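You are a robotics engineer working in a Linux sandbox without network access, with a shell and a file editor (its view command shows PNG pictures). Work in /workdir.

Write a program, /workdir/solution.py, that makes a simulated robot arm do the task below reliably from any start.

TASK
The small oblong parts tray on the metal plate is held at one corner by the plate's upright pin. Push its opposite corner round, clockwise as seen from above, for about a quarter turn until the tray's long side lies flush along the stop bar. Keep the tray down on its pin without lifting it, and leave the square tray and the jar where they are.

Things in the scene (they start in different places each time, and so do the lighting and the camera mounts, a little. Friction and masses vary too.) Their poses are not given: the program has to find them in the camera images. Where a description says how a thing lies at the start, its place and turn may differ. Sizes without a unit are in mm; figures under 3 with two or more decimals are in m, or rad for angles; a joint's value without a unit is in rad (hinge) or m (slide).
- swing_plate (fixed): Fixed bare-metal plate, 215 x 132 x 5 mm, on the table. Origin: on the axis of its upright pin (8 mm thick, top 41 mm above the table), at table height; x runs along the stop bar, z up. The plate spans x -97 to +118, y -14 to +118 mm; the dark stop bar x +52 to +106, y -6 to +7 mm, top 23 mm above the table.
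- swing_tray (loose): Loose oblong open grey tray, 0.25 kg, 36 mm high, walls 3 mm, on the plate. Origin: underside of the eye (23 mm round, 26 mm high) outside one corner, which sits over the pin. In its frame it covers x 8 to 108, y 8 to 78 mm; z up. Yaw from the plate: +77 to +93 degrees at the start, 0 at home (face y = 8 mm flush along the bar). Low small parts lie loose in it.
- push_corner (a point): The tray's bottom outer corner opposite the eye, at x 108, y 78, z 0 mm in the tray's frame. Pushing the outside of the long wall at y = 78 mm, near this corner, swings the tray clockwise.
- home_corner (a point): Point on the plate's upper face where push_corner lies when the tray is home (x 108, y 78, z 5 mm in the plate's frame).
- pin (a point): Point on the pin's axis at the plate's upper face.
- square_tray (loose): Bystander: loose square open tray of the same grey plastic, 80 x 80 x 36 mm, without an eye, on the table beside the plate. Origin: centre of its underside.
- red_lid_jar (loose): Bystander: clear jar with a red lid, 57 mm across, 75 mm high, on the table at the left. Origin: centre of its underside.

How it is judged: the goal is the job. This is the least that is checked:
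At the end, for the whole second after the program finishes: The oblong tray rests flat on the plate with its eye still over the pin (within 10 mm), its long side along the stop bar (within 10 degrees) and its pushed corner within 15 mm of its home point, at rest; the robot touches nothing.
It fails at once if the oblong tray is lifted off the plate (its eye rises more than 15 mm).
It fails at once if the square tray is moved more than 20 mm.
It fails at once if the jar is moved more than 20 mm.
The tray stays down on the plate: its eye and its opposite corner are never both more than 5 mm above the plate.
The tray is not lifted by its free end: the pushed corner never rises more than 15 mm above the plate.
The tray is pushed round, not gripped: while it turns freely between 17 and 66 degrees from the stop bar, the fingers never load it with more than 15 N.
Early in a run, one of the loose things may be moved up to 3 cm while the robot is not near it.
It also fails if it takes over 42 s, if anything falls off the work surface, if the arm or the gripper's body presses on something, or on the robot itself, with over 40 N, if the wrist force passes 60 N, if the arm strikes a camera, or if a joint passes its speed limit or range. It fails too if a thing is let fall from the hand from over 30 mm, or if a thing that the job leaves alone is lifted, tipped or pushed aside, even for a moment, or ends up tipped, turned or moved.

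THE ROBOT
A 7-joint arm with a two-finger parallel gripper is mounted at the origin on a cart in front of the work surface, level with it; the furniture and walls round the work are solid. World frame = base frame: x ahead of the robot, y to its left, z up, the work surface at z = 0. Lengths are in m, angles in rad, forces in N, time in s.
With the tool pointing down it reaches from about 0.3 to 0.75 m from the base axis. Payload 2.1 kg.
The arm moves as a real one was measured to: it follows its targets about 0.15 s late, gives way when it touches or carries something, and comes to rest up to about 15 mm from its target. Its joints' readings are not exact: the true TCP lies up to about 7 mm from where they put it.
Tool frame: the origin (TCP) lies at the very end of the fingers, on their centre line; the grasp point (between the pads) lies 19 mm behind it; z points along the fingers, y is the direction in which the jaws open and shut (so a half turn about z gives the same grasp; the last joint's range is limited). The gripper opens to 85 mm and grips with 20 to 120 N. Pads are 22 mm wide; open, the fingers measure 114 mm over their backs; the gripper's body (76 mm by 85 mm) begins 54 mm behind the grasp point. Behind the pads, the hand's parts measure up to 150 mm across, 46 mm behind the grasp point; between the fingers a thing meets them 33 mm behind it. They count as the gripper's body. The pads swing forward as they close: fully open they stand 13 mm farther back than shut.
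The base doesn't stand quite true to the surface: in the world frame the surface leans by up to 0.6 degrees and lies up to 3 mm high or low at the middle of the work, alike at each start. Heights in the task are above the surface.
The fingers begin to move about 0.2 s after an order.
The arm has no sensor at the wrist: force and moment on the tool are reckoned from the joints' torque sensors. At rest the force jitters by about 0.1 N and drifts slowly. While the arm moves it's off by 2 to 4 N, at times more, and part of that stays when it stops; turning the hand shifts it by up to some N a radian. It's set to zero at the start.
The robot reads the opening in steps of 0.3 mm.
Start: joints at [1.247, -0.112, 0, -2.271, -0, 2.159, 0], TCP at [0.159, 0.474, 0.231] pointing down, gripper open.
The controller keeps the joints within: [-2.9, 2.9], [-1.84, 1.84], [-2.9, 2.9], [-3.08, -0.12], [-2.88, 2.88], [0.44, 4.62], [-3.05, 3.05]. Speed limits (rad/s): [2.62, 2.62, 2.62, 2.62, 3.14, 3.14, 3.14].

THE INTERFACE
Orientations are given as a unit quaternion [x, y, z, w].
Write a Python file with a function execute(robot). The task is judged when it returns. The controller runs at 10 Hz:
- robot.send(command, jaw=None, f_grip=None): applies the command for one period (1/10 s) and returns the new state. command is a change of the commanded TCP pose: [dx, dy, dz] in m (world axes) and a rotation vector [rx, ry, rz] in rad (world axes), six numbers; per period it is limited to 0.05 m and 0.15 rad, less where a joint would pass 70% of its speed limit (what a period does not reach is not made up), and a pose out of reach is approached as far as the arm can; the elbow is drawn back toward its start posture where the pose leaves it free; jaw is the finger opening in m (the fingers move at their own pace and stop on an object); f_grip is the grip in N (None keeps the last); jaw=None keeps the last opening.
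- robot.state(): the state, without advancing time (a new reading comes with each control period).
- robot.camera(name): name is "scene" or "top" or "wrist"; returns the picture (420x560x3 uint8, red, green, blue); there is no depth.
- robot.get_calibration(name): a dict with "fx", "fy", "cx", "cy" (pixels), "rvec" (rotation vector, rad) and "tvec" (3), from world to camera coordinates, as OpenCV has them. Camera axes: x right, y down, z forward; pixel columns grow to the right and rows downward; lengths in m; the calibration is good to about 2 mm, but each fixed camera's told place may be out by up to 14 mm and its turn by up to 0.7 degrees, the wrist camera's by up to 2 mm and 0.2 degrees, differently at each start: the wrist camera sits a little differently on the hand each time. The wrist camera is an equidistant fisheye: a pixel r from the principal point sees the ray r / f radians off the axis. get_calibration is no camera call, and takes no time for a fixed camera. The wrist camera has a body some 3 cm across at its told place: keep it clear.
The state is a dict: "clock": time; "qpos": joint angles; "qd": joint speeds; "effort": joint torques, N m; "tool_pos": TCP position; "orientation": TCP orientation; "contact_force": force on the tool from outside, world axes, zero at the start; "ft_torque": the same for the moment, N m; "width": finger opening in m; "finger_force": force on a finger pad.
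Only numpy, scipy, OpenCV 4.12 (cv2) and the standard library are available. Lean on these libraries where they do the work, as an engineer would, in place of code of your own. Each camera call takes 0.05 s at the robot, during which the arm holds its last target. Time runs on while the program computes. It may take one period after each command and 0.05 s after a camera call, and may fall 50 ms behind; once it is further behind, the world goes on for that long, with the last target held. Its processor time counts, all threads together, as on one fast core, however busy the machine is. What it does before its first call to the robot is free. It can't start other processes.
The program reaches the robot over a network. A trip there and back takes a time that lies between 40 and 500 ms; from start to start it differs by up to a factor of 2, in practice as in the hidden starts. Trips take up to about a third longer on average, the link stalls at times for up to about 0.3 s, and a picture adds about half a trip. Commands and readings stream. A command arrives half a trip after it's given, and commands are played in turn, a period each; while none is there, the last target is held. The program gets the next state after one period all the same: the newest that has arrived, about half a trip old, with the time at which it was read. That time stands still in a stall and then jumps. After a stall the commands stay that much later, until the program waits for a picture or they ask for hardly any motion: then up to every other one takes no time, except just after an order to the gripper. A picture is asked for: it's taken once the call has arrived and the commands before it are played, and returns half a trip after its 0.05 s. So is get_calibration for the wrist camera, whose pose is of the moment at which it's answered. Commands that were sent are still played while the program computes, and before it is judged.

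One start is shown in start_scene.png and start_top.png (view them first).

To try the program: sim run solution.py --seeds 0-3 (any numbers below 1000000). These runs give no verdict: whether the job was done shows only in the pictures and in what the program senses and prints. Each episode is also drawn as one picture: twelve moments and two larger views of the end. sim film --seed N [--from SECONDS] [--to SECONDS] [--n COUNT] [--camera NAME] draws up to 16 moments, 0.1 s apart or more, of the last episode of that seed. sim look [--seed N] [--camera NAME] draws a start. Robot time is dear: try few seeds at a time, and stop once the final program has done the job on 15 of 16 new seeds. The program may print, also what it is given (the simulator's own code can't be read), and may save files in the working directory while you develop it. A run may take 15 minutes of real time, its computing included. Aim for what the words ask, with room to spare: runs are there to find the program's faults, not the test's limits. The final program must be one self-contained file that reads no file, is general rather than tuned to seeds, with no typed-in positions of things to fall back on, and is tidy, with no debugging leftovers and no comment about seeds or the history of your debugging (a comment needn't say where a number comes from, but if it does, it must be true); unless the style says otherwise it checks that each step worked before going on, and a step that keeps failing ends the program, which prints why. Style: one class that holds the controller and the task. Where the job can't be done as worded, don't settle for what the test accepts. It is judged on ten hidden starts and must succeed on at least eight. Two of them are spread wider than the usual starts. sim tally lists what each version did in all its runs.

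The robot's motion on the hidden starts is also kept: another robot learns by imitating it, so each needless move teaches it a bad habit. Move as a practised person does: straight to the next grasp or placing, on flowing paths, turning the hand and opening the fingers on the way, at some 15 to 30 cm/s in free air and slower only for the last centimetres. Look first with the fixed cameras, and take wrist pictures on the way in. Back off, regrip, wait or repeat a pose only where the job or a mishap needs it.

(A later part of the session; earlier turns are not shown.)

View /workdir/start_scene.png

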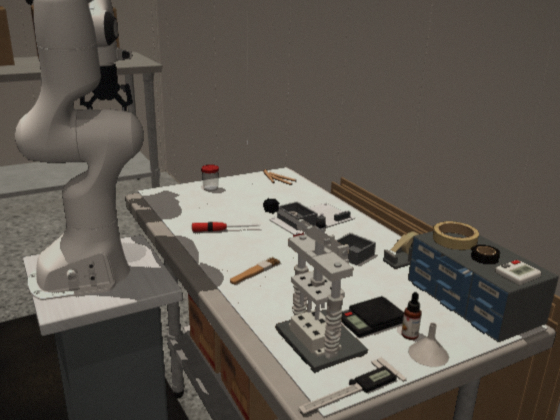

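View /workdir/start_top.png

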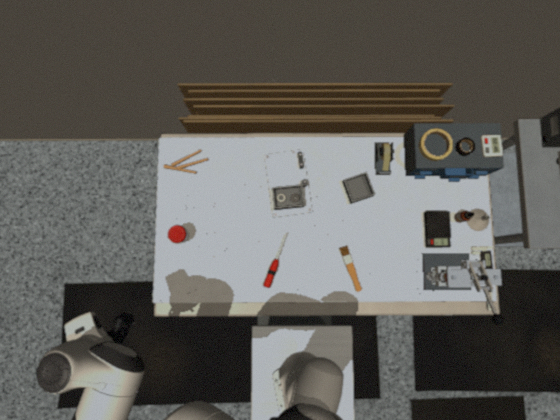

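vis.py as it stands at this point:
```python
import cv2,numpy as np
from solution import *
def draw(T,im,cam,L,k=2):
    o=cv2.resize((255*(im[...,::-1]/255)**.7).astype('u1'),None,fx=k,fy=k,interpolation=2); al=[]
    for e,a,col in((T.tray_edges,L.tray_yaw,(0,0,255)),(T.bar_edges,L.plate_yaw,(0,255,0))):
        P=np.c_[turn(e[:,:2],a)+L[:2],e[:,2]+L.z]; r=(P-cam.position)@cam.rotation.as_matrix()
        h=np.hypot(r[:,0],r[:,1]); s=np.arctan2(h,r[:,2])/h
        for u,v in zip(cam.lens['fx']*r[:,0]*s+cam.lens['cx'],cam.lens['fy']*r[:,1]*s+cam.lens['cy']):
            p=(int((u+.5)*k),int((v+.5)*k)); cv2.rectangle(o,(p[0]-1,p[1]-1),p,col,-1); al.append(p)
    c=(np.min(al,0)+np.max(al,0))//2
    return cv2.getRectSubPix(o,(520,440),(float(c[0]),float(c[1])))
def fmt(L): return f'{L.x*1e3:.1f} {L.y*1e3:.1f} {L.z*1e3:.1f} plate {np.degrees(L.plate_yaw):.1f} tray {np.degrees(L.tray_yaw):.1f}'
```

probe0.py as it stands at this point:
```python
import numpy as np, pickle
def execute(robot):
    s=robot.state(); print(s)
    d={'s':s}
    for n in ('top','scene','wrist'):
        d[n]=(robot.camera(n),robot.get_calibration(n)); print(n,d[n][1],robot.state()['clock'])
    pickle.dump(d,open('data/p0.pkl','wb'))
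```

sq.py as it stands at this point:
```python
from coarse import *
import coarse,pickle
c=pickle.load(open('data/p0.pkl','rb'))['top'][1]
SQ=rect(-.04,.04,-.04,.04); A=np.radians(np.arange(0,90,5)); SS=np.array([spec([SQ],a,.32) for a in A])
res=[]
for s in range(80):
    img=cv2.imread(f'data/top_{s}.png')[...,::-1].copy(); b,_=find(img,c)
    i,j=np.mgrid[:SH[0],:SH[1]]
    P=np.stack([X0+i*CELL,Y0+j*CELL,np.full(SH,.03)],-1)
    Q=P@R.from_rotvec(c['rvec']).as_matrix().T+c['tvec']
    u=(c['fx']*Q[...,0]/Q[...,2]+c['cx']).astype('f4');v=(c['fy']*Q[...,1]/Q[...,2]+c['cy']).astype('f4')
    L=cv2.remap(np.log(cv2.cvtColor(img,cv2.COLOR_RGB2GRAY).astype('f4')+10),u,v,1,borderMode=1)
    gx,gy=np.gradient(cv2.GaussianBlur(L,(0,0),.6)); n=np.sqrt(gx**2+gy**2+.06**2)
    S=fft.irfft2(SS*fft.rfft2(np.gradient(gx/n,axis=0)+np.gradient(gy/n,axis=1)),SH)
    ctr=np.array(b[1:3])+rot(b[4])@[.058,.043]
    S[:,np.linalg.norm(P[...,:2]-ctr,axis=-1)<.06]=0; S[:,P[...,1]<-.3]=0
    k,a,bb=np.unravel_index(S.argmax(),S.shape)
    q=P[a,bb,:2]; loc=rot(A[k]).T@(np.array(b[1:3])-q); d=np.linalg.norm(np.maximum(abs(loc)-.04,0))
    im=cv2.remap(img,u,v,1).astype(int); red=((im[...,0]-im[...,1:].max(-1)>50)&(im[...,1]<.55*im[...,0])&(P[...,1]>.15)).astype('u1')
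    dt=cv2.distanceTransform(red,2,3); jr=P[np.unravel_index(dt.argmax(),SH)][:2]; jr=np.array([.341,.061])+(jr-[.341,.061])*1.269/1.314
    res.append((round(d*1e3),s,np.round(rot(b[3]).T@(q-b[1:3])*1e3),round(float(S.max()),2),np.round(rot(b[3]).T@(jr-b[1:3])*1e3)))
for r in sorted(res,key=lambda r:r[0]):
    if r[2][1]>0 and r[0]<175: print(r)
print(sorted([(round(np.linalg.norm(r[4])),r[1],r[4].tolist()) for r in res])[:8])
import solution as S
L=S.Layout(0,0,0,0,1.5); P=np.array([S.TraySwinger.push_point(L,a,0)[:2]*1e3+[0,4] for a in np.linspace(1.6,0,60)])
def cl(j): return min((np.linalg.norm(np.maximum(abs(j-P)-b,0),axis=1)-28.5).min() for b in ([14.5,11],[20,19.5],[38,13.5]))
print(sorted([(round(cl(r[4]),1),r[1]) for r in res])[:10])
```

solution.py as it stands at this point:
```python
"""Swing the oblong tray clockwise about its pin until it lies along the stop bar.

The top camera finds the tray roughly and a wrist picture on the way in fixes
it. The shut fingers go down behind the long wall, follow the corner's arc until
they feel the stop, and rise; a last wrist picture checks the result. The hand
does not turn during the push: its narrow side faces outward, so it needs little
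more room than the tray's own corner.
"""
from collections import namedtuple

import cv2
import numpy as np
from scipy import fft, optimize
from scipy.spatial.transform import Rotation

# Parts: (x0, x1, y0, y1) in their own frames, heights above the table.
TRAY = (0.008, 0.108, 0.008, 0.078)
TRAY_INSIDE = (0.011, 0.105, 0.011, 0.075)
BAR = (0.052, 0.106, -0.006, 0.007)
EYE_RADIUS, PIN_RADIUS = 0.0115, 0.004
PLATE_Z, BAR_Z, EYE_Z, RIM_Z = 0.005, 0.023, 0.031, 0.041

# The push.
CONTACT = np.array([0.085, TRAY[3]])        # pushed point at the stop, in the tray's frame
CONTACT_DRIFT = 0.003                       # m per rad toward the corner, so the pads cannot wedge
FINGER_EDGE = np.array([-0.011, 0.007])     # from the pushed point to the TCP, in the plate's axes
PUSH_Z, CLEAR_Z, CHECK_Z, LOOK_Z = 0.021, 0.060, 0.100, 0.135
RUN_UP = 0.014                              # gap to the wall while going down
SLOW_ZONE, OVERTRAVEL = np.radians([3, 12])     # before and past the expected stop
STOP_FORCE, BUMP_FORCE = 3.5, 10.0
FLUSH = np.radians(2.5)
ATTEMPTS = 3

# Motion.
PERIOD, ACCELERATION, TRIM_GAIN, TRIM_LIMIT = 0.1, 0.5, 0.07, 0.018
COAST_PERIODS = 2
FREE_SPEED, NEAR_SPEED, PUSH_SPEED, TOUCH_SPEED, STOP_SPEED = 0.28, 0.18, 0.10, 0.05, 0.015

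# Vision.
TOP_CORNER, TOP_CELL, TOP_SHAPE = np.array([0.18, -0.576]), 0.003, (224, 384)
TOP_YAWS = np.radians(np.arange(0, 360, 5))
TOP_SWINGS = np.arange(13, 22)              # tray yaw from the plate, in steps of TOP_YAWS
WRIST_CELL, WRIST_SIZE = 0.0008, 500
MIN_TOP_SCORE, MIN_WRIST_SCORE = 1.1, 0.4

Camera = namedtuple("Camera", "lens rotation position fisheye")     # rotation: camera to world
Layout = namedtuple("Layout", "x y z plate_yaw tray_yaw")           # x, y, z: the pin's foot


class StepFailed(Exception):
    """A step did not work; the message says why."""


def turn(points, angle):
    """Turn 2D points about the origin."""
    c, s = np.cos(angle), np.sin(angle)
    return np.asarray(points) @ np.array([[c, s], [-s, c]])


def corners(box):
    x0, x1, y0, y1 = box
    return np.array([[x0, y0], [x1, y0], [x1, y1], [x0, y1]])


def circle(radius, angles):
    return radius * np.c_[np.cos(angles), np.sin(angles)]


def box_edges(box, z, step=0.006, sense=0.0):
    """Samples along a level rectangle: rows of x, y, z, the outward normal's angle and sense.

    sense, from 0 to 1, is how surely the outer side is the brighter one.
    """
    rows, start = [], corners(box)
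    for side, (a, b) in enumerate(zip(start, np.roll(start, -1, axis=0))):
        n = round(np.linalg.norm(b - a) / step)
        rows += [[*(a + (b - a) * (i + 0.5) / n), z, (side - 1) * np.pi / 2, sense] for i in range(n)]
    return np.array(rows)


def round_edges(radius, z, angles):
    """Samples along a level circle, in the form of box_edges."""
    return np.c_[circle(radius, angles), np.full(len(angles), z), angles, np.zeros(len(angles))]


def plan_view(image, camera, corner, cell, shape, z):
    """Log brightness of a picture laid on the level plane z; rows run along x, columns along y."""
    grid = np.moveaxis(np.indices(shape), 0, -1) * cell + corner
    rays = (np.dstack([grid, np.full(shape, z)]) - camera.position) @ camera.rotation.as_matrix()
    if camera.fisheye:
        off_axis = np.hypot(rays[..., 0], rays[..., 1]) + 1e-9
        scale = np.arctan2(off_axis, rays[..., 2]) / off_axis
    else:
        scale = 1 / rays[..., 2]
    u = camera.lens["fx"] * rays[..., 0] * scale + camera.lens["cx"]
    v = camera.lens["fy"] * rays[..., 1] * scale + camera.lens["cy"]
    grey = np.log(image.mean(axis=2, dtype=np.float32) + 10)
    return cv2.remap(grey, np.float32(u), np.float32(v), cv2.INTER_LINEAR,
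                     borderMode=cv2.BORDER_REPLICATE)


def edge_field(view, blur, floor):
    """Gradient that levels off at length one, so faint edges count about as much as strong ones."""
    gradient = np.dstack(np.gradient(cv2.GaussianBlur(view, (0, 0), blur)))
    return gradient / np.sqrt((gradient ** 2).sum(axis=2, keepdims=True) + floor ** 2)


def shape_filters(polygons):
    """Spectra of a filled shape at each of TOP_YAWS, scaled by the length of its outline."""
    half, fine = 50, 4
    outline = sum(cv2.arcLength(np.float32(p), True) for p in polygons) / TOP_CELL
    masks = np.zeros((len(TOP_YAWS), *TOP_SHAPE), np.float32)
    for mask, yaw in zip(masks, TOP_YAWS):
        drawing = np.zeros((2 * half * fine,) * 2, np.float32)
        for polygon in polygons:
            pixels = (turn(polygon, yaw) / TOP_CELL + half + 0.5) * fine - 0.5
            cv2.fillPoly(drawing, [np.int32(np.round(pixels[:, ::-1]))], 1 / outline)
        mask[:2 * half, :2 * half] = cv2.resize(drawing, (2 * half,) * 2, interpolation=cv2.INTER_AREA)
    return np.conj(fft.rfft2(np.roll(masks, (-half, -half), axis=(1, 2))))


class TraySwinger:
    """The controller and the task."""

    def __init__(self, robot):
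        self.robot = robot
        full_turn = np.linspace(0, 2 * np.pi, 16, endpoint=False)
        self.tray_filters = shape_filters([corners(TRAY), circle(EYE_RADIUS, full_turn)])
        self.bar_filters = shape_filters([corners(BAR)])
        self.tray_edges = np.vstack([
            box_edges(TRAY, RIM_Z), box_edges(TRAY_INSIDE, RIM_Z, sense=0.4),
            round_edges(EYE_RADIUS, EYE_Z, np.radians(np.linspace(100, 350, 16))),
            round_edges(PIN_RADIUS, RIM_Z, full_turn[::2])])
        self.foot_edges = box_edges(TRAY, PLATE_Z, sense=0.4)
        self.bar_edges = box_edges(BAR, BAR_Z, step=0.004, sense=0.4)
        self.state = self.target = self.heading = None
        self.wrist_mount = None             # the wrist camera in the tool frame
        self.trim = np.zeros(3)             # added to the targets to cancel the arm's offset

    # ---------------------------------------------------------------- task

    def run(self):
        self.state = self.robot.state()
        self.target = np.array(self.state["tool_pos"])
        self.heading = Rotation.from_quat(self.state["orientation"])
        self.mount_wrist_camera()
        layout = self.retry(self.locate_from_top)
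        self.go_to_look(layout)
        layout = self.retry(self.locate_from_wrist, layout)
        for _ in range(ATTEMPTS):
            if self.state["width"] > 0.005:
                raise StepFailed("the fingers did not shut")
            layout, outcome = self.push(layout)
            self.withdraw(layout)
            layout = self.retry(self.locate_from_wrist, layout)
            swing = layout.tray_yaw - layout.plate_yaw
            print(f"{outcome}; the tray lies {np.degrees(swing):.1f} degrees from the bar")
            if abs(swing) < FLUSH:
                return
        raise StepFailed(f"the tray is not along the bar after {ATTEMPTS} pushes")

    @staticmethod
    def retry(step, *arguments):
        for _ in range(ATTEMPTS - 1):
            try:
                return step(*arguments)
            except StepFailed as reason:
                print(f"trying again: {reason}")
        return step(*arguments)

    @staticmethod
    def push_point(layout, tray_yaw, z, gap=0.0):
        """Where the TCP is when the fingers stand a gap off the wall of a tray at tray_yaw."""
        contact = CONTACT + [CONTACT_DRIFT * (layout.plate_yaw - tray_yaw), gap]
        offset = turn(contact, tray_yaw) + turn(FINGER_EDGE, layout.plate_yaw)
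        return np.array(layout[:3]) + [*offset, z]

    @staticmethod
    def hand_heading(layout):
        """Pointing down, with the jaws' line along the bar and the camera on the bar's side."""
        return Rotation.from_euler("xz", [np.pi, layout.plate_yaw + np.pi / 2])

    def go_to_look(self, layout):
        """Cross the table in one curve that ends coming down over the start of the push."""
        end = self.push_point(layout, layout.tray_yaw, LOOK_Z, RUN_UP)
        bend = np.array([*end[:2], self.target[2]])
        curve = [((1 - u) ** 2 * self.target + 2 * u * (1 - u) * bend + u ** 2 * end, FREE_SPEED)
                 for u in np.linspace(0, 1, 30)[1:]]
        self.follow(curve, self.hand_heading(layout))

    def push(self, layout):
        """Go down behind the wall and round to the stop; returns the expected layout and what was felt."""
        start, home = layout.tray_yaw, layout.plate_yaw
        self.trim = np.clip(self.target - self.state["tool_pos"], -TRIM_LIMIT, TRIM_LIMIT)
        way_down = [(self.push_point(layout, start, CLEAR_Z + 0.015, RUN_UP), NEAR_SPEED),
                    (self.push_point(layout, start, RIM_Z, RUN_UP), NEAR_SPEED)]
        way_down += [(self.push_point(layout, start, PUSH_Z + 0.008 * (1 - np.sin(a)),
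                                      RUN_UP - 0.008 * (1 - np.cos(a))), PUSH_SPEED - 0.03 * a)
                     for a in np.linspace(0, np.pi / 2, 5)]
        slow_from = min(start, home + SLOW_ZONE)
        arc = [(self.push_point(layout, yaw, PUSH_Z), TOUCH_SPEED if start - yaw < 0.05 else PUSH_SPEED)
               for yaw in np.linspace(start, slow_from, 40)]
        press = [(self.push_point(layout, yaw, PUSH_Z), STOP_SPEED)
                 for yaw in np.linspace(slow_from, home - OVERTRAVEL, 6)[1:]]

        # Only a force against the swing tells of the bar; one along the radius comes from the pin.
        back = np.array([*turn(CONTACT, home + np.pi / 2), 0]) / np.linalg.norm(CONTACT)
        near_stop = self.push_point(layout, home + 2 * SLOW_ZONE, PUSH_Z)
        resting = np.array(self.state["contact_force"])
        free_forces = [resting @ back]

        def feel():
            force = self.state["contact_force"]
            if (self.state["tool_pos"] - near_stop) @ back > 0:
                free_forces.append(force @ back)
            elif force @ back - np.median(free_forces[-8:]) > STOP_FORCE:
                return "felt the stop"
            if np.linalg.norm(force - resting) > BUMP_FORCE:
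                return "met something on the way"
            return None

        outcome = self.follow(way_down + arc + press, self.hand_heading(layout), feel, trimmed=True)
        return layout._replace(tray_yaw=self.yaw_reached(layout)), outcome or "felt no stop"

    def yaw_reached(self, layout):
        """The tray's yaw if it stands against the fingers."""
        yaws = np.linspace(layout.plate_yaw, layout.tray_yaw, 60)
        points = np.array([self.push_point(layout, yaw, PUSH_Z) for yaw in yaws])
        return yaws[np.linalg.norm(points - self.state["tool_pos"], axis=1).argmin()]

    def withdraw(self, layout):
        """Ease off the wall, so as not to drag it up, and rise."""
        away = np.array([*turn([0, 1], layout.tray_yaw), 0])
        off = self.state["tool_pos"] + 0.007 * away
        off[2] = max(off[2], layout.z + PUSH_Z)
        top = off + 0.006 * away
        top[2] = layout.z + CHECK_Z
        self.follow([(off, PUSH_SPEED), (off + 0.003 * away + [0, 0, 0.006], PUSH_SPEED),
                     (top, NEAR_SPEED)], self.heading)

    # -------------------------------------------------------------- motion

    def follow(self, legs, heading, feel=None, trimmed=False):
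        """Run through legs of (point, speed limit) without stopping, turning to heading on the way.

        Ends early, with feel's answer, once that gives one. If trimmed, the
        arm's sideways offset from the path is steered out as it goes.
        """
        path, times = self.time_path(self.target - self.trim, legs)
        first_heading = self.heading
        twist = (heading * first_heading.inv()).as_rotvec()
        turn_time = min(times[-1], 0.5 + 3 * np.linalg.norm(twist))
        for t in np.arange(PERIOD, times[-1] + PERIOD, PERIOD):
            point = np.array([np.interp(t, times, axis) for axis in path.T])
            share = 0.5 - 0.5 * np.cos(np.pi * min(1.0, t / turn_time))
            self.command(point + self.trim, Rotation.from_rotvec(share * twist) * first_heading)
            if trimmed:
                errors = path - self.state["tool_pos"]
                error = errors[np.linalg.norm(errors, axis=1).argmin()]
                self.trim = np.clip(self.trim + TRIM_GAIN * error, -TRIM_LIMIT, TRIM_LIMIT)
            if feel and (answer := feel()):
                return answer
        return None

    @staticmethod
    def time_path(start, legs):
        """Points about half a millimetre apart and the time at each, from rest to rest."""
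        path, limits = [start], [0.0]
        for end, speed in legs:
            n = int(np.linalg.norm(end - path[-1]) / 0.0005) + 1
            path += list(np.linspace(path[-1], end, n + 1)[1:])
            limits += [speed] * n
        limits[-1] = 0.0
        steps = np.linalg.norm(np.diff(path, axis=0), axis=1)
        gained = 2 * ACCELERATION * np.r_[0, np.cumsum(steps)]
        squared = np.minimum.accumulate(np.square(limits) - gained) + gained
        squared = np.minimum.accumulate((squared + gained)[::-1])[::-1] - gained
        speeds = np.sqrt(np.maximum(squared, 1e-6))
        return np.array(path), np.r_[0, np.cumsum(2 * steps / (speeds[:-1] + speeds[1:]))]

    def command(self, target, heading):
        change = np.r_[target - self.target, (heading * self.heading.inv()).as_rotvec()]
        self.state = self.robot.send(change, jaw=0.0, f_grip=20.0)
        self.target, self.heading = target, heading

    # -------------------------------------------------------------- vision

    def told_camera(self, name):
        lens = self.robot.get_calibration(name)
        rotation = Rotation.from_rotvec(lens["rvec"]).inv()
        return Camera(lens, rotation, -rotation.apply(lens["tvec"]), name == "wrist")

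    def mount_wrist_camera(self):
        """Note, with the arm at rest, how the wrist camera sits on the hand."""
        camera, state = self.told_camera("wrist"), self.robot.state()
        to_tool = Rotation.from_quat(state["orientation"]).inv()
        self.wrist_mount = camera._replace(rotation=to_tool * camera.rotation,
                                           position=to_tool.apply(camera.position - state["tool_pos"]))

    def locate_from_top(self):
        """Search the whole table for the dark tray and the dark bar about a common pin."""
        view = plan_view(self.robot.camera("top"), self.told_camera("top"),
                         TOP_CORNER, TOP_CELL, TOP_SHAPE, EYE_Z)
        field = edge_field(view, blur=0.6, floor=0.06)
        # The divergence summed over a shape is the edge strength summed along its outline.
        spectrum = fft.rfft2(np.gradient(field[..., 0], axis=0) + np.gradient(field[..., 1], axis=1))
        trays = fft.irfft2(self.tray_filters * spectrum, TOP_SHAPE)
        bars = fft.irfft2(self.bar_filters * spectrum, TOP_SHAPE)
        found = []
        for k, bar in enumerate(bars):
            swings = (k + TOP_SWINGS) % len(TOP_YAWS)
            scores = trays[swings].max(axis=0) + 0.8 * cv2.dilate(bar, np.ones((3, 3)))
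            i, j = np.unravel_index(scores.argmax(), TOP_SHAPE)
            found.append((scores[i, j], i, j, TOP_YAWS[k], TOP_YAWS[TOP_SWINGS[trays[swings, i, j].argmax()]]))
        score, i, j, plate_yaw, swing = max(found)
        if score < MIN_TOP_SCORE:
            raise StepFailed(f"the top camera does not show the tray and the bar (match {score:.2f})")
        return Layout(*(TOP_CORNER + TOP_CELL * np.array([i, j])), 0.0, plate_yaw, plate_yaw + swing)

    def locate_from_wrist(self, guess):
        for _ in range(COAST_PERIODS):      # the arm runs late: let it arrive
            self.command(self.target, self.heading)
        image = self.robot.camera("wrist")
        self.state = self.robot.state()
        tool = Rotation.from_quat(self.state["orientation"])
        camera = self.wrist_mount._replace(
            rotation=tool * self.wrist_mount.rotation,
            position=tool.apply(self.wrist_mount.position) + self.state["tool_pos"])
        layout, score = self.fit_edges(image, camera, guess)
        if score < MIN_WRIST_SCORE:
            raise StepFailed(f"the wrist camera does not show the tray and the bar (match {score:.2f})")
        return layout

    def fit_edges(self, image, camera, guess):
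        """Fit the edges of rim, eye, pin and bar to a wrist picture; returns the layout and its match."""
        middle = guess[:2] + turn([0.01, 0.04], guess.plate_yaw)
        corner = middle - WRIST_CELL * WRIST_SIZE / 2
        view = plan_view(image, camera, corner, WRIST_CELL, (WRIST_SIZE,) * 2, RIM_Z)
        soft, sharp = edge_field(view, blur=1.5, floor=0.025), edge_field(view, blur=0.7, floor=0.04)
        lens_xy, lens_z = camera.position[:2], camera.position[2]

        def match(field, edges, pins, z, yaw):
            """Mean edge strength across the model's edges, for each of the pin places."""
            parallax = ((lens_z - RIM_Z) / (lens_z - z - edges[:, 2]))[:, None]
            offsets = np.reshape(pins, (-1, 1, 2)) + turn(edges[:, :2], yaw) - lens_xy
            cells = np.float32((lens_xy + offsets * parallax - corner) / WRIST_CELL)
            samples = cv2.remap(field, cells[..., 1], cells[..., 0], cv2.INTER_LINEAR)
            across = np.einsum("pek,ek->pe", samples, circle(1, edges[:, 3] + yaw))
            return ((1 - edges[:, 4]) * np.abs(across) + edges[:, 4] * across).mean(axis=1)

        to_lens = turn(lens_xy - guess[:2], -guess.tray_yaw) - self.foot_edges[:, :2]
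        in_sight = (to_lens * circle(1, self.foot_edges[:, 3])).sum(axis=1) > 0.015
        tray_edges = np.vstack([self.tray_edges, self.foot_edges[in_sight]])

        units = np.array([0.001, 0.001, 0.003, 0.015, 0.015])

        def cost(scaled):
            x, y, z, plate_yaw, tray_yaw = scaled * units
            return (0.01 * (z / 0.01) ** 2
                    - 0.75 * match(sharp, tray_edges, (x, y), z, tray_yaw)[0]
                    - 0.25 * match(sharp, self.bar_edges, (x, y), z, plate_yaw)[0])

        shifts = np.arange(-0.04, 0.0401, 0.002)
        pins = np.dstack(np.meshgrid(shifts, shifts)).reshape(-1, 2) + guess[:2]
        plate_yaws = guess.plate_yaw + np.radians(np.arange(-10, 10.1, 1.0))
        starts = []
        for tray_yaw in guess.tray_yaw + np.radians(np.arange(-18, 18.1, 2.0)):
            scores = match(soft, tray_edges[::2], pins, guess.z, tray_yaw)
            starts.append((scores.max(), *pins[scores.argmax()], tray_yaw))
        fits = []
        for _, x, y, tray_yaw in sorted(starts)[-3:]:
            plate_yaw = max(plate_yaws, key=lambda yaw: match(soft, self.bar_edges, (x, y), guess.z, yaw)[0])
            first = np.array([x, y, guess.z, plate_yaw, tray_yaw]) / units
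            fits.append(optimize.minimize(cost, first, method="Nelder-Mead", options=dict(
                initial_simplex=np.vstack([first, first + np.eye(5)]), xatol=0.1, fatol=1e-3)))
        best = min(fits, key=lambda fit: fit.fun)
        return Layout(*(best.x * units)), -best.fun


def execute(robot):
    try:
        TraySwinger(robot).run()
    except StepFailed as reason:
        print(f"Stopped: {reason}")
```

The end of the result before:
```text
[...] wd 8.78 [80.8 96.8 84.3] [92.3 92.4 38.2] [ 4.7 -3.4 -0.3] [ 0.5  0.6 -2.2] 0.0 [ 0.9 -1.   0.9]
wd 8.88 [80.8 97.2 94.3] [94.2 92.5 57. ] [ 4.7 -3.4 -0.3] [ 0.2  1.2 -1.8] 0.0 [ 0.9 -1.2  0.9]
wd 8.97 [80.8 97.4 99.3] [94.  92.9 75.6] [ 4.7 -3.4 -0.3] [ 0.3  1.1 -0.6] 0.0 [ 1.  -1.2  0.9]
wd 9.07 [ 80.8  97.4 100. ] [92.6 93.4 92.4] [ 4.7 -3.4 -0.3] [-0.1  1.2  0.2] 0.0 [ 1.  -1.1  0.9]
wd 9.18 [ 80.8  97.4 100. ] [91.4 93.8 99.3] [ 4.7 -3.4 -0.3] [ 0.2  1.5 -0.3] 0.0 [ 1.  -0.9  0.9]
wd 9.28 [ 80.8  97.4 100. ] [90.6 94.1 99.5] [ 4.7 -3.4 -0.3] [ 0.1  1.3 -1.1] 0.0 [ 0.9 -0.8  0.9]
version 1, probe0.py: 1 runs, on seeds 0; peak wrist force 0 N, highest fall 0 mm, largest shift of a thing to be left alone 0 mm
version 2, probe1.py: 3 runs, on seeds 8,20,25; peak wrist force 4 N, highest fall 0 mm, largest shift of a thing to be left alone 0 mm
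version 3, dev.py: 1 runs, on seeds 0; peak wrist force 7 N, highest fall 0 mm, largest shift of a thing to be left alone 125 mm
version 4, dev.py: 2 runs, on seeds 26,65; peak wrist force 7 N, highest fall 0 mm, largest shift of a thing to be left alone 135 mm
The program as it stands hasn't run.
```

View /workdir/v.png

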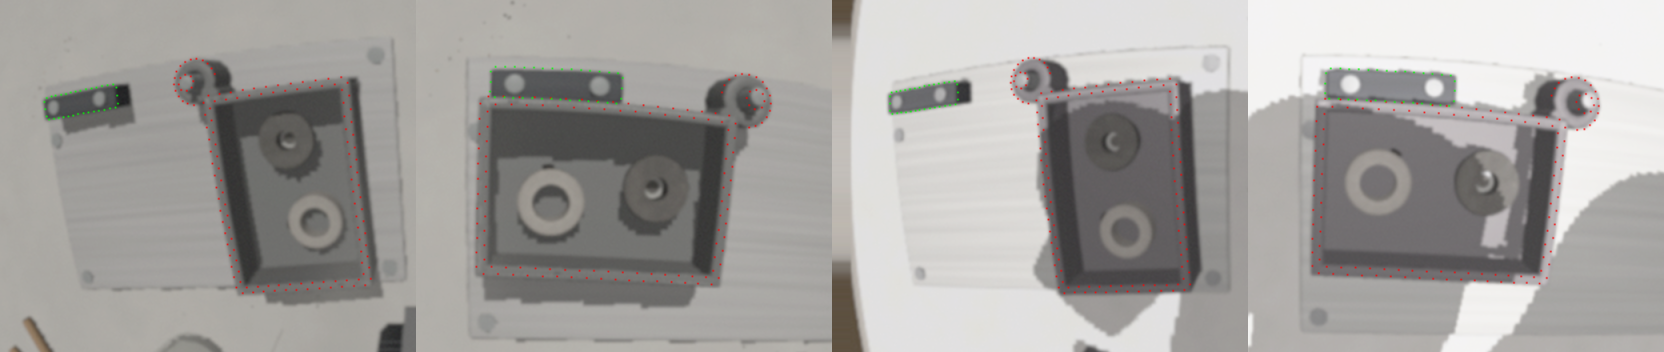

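```bash
cd /workdir; sim film --seed 65 --from 3.2 --to 8.5 --n 12 --camera wrist; sim film --seed 65 --from 3.2 --to 8.5 --n 12 --camera scene
```

View /workdir/pics/film_6_65.png

```text
picture: /workdir/pics/part_0_65.png
picture: /workdir/pics/part_1_65.png
```

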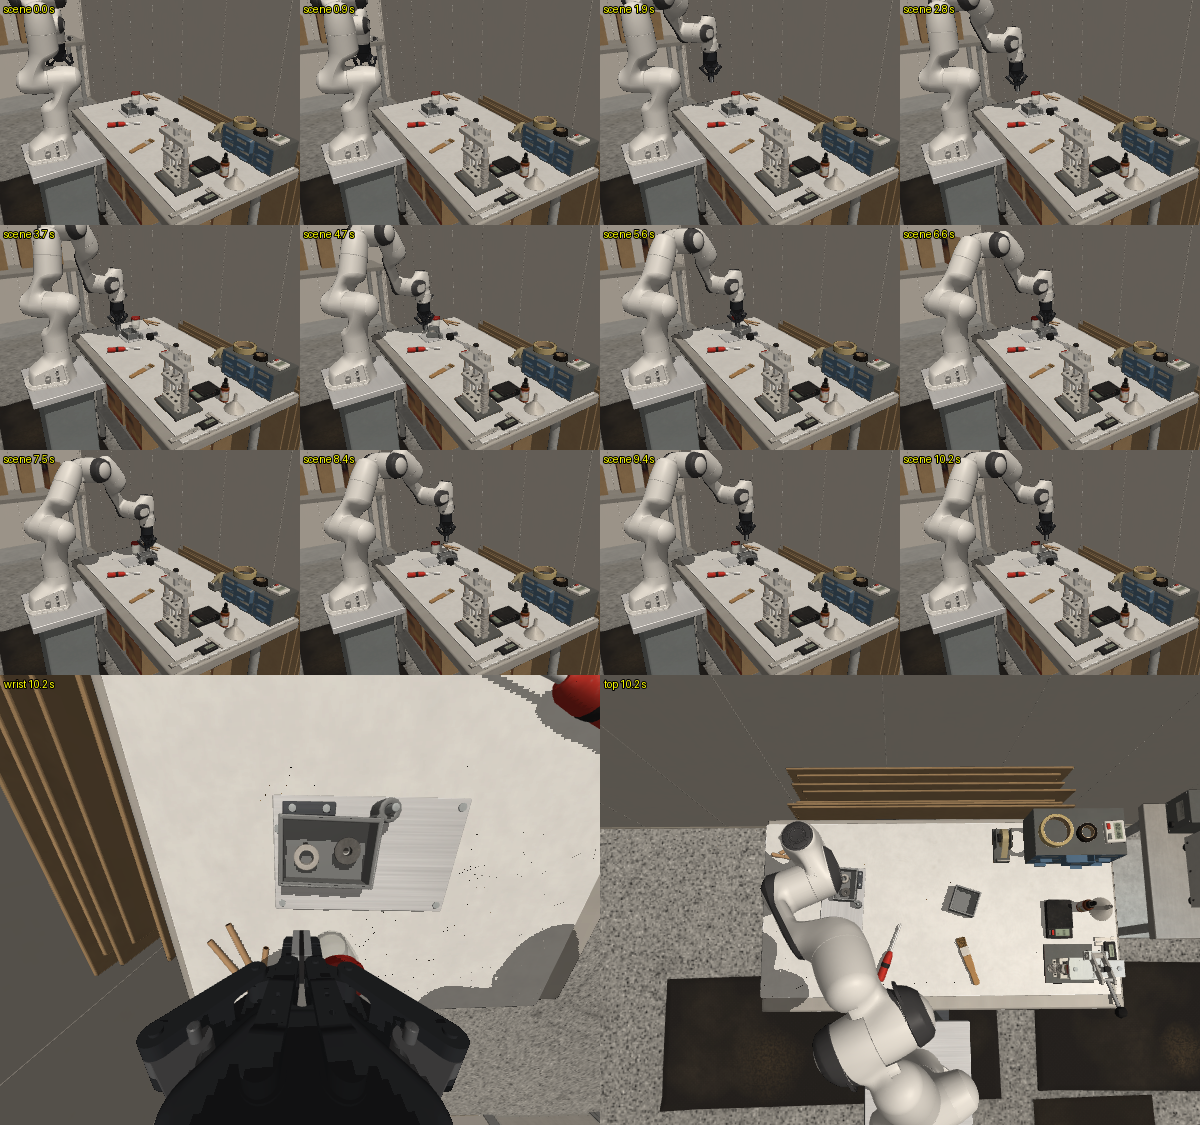

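View /workdir/pics/part_0_65.png

```bash
cd /workdir; python3 - <<'E'
import cv2,numpy as np,glob,pickle
from vis import *
a=cv2.imread('pics/part_1_65.png'); print(a.shape)
log,fits=pickle.load(open('data/r_1799219569741.pkl','rb'))
L=Layout(*fits[0][3]); o=[]
for im,c,g,l,sc,st in fits:
    C=Camera(c[0],Rotation.from_quat(c[1]),c[2],True)
    row=[]
    for z in (0.003,0.078):
        v=plan_view(im,C,np.array(L[:2])+[-.15,-.05],.001,(300,300),z); v=cv2.cvtColor(np.uint8(np.exp(v)-10),cv2.COLOR_GRAY2BGR)
        cv2.circle(v,(50,150),133,(0,0,255)); cv2.circle(v,(50,150),150,(0,255,0)); o.append(v)
cv2.imwrite('v.png',cv2.resize(np.hstack(o),None,fx=1.4,fy=1.4))
E
```

View /workdir/v.png

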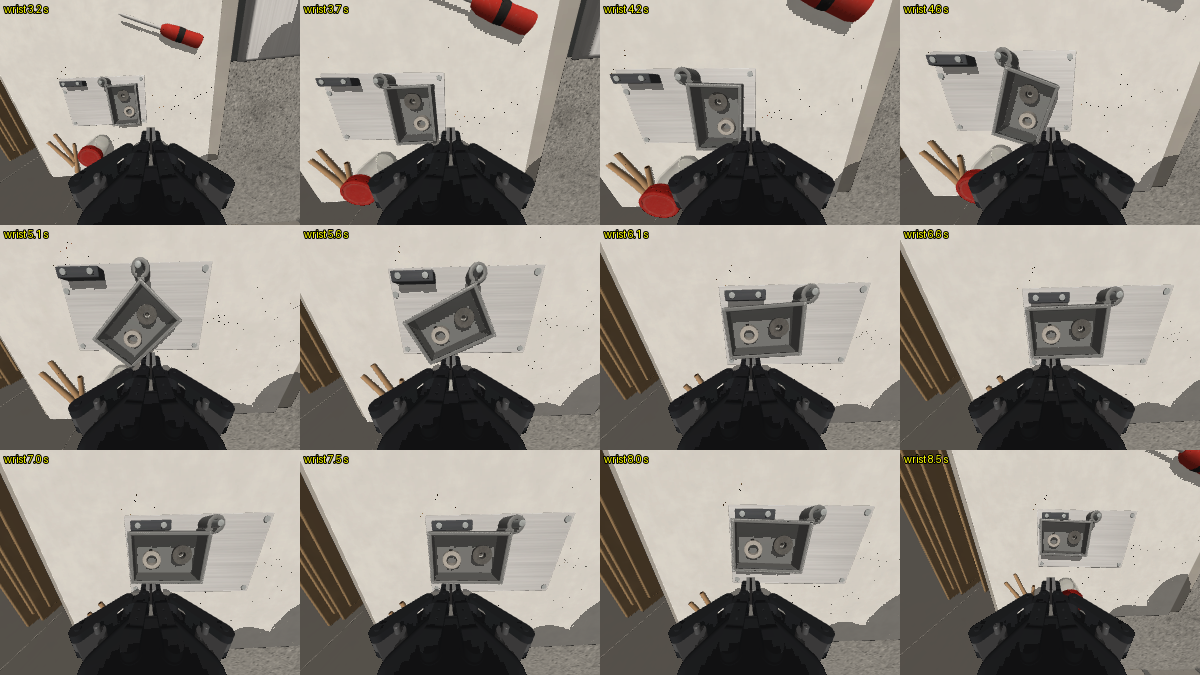

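```text
(675, 1200, 3)
```

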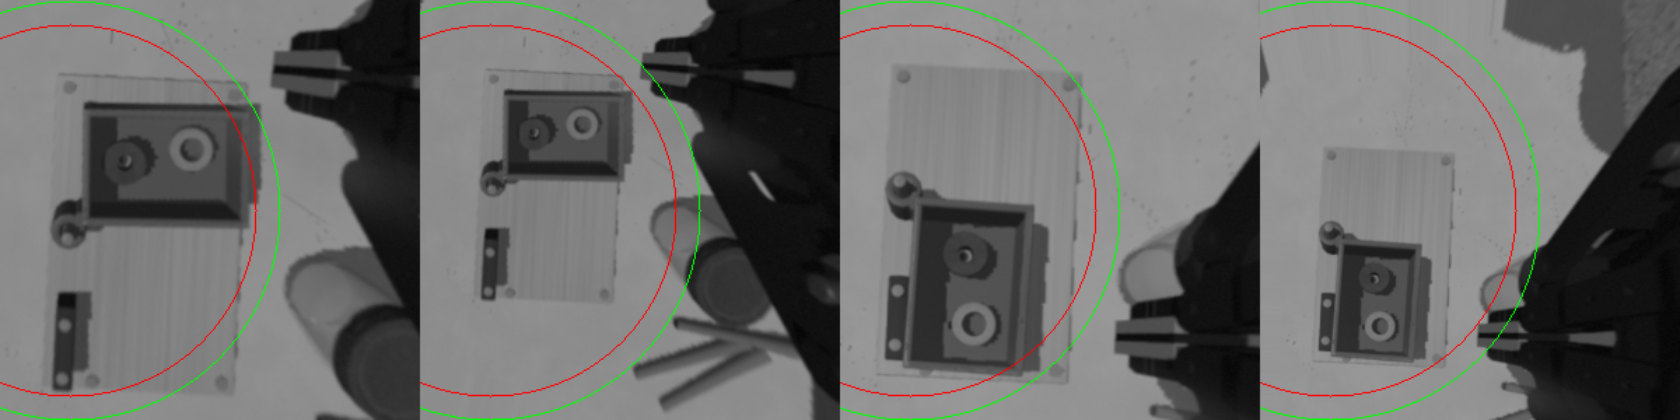

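```bash
cd /workdir; python3 - <<'E'
s=open('solution.py').read()
def rep(a,b):
    global s
    assert a in s,a
    s=s.replace(a,b)
rep('''RUN_UP = 0.014                              # gap to the wall while going down
''','''RUN_UP = np.radians(17)                     # the fingers go down this far behind the wall
TOUCH_ZONE = np.radians(9)                  # their backs meet it within this angle
''')
rep("PUSH_Z, CLEAR_Z, CHECK_Z, LOOK_Z = 0.021, 0.060,","PUSH_Z, CLEAR_Z, CHECK_Z, LOOK_Z = 0.021, 0.075,")
rep("0.10, 0.05, 0.015","0.10, 0.06, 0.02")
rep('''tray_yaw, z, gap=0.0):
        """Where the TCP is when the fingers stand a gap off the wall of a tray at tray_yaw."""''','''tray_yaw, z):
        """Where the TCP is when the fingers stand against the wall of a tray at tray_yaw."""''')
rep("tray_yaw), gap]","tray_yaw), 0]")
rep("layout.tray_yaw, LOOK_Z, RUN_UP)","layout.tray_yaw + RUN_UP, LOOK_Z)")
a=s.index("        way_down = [(self"); b=s.index("        # Only a force against")
s=s[:a]+s[b:]
rep("self.follow(way_down + arc + press,","self.follow(self.push_legs(layout),")
rep("        start, home = layout.tray_yaw, layout.plate_yaw\n","        home = layout.plate_yaw\n")
rep('''    def push(self, layout):
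        """Go down behind the wall and round to the stop; returns the expected layout and what was felt."""
''','''    def push_legs(self, layout):
        """Down behind the wall, round the pin, and slowly a little past where the stop should be."""
        start, home = layout.tray_yaw, layout.plate_yaw
        slow_from = min(start, home + SLOW_ZONE)
        plan = [(start + RUN_UP, CLEAR_Z, NEAR_SPEED), (start + RUN_UP, RIM_Z, NEAR_SPEED)]
        plan += [(start + RUN_UP - 0.09 * (1 - np.cos(a)), PUSH_Z + 0.012 * (1 - np.sin(a)), PUSH_SPEED)
                 for a in np.linspace(0, np.pi / 2, 6)]
        plan += [(yaw, PUSH_Z, TOUCH_SPEED if yaw > start else PUSH_SPEED)
                 for yaw in np.linspace(start + TOUCH_ZONE, slow_from, 50)]
        plan += [(yaw, PUSH_Z, STOP_SPEED) for yaw in np.linspace(slow_from, home - OVERTRAVEL, 6)[1:]]
        return [(self.push_point(layout, yaw, z), speed) for yaw, z, speed in plan]

    def push(self, layout):
        """Push until the stop is felt; returns the layout now expected and what was felt."""
''')
rep("top[2] = layout.z + CHECK_Z","top[2] = max(off[2] + 0.02, layout.z + CHECK_Z)")
rep("np.arange(-18, 18.1, 2.0)","np.arange(-22, 22.1, 2.0)")
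open('solution.py','w').write(s)
E
for s in $(seq 80 219); do p=$(sim look --seed $s --camera top | awk '{print $2}'); mv $p data/top_$s.png; done
cat > t2.py <<'E'
import pickle,sys
from vis import *
src=open('solution.py').read().replace("score, i, j, plate_yaw, swing = max(found)","score, i, j, plate_yaw, swing = max(found); self.sc=score; self.sec=max(f for f in found if np.hypot(f[1]-i,f[2]-j)>8)")
ns={}; exec(src,ns)
c=pickle.load(open('data/p0.pkl','rb'))['top'][1]
class Rb:
    def camera(s,n): return s.im
    def get_calibration(s,n): return c
r=Rb(); T=ns['TraySwinger'](r); res=[]; out=[]
for s in range(220):
    im=cv2.imread(f'data/top_{s}.png'); r.im=im[...,::-1]; L=T.locate_from_top(); res.append((round(float(T.sc-T.sec[0]),2),s,round(float(T.sc),2),fmt(L),round(np.degrees(T.sec[3])),L))
res.sort()
for x in res[:10]: print(x[:5])
A=np.array([x[5] for x in res]); A[:,3:]=np.degrees(A[:,3:]); A[:,4]-=A[:,3]; A[:,3]=(A[:,3]+180)%360-180
print(A.min(0),A.max(0),min(x[2] for x in res))
for k in (0,1,3): o=np.argsort(A[:,k]); print(k,[(res[i][1],A[i,k].round(3).item()) for i in np.r_[o[:3],o[-3:]]])
K=np.array([[c['fx'],0,c['cx']],[0,c['fy'],c['cy']],[0,0,1]])
pr=lambda p:cv2.projectPoints(np.c_[p,np.full(len(p),.03)],c['rvec'],c['tvec'],K,None)[0][:,0]*2+.5
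for x in res[:40]:
    L=x[5]; big=cv2.resize(cv2.imread(f'data/top_{x[1]}.png'),None,fx=2,fy=2,interpolation=2)
    for p,a in((TRAY,L.tray_yaw),(BAR,L.plate_yaw)): cv2.polylines(big,[np.round(pr(turn(corners(p),a)+L[:2])).astype('i4')],True,(0,0,255))
    u,v=pr(np.array([L[:2]]))[0].astype(int); t=big[v-90:v+90,u-110:u+50].copy(); cv2.putText(t,str(x[1]),(2,14),0,.5,(255,0,0)); out.append(t)
cv2.imwrite('v.png',np.vstack([np.hstack(out[i:i+10]) for i in range(0,40,10)]))
E
python3 t2.py
```

View /workdir/v.png

```text
(0.05, 2, 1.31, '606.0 -96.0 0.0 plate 0.0 tray 80.0', 180)
(0.14, 123, 1.39, '564.0 204.0 0.0 plate 355.0 tray 445.0', 95)
(0.19, 176, 1.57, '633.0 -96.0 0.0 plate 15.0 tray 90.0', 190)
(0.2, 15, 1.37, '585.0 -168.0 0.0 plate 355.0 tray 440.0', 180)
(0.23, 83, 1.46, '603.0 -159.0 0.0 plate 0.0 tray 85.0', 180)
(0.25, 215, 1.5, '615.0 -102.0 0.0 plate 10.0 tray 90.0', 190)
(0.26, 7, 1.52, '465.0 228.0 0.0 plate 0.0 tray 80.0', 180)
(0.26, 77, 1.41, '477.0 165.0 0.0 plate 0.0 tray 75.0', 175)
(0.26, 90, 1.2, '567.0 -21.0 0.0 plate 0.0 tray 85.0', 200)
(0.26, 171, 1.45, '531.0 -162.0 0.0 plate 0.0 tray 85.0', 180)
[  0.45  -0.3    0.   -10.    70.  ] [ 0.642  0.234  0.    20.    95.   ] 1.2
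0 [(110, 0.45), (182, 0.462), (213, 0.465), (76, 0.639), (208, 0.639), (126, 0.642)]
1 [(168, -0.3), (25, -0.273), (190, -0.267), (7, 0.228), (170, 0.228), (142, 0.234)]
3 [(156, -10.0), (94, -10.0), (11, -10.0), (138, 15.0), (126, 20.0), (50, 20.0)]
```

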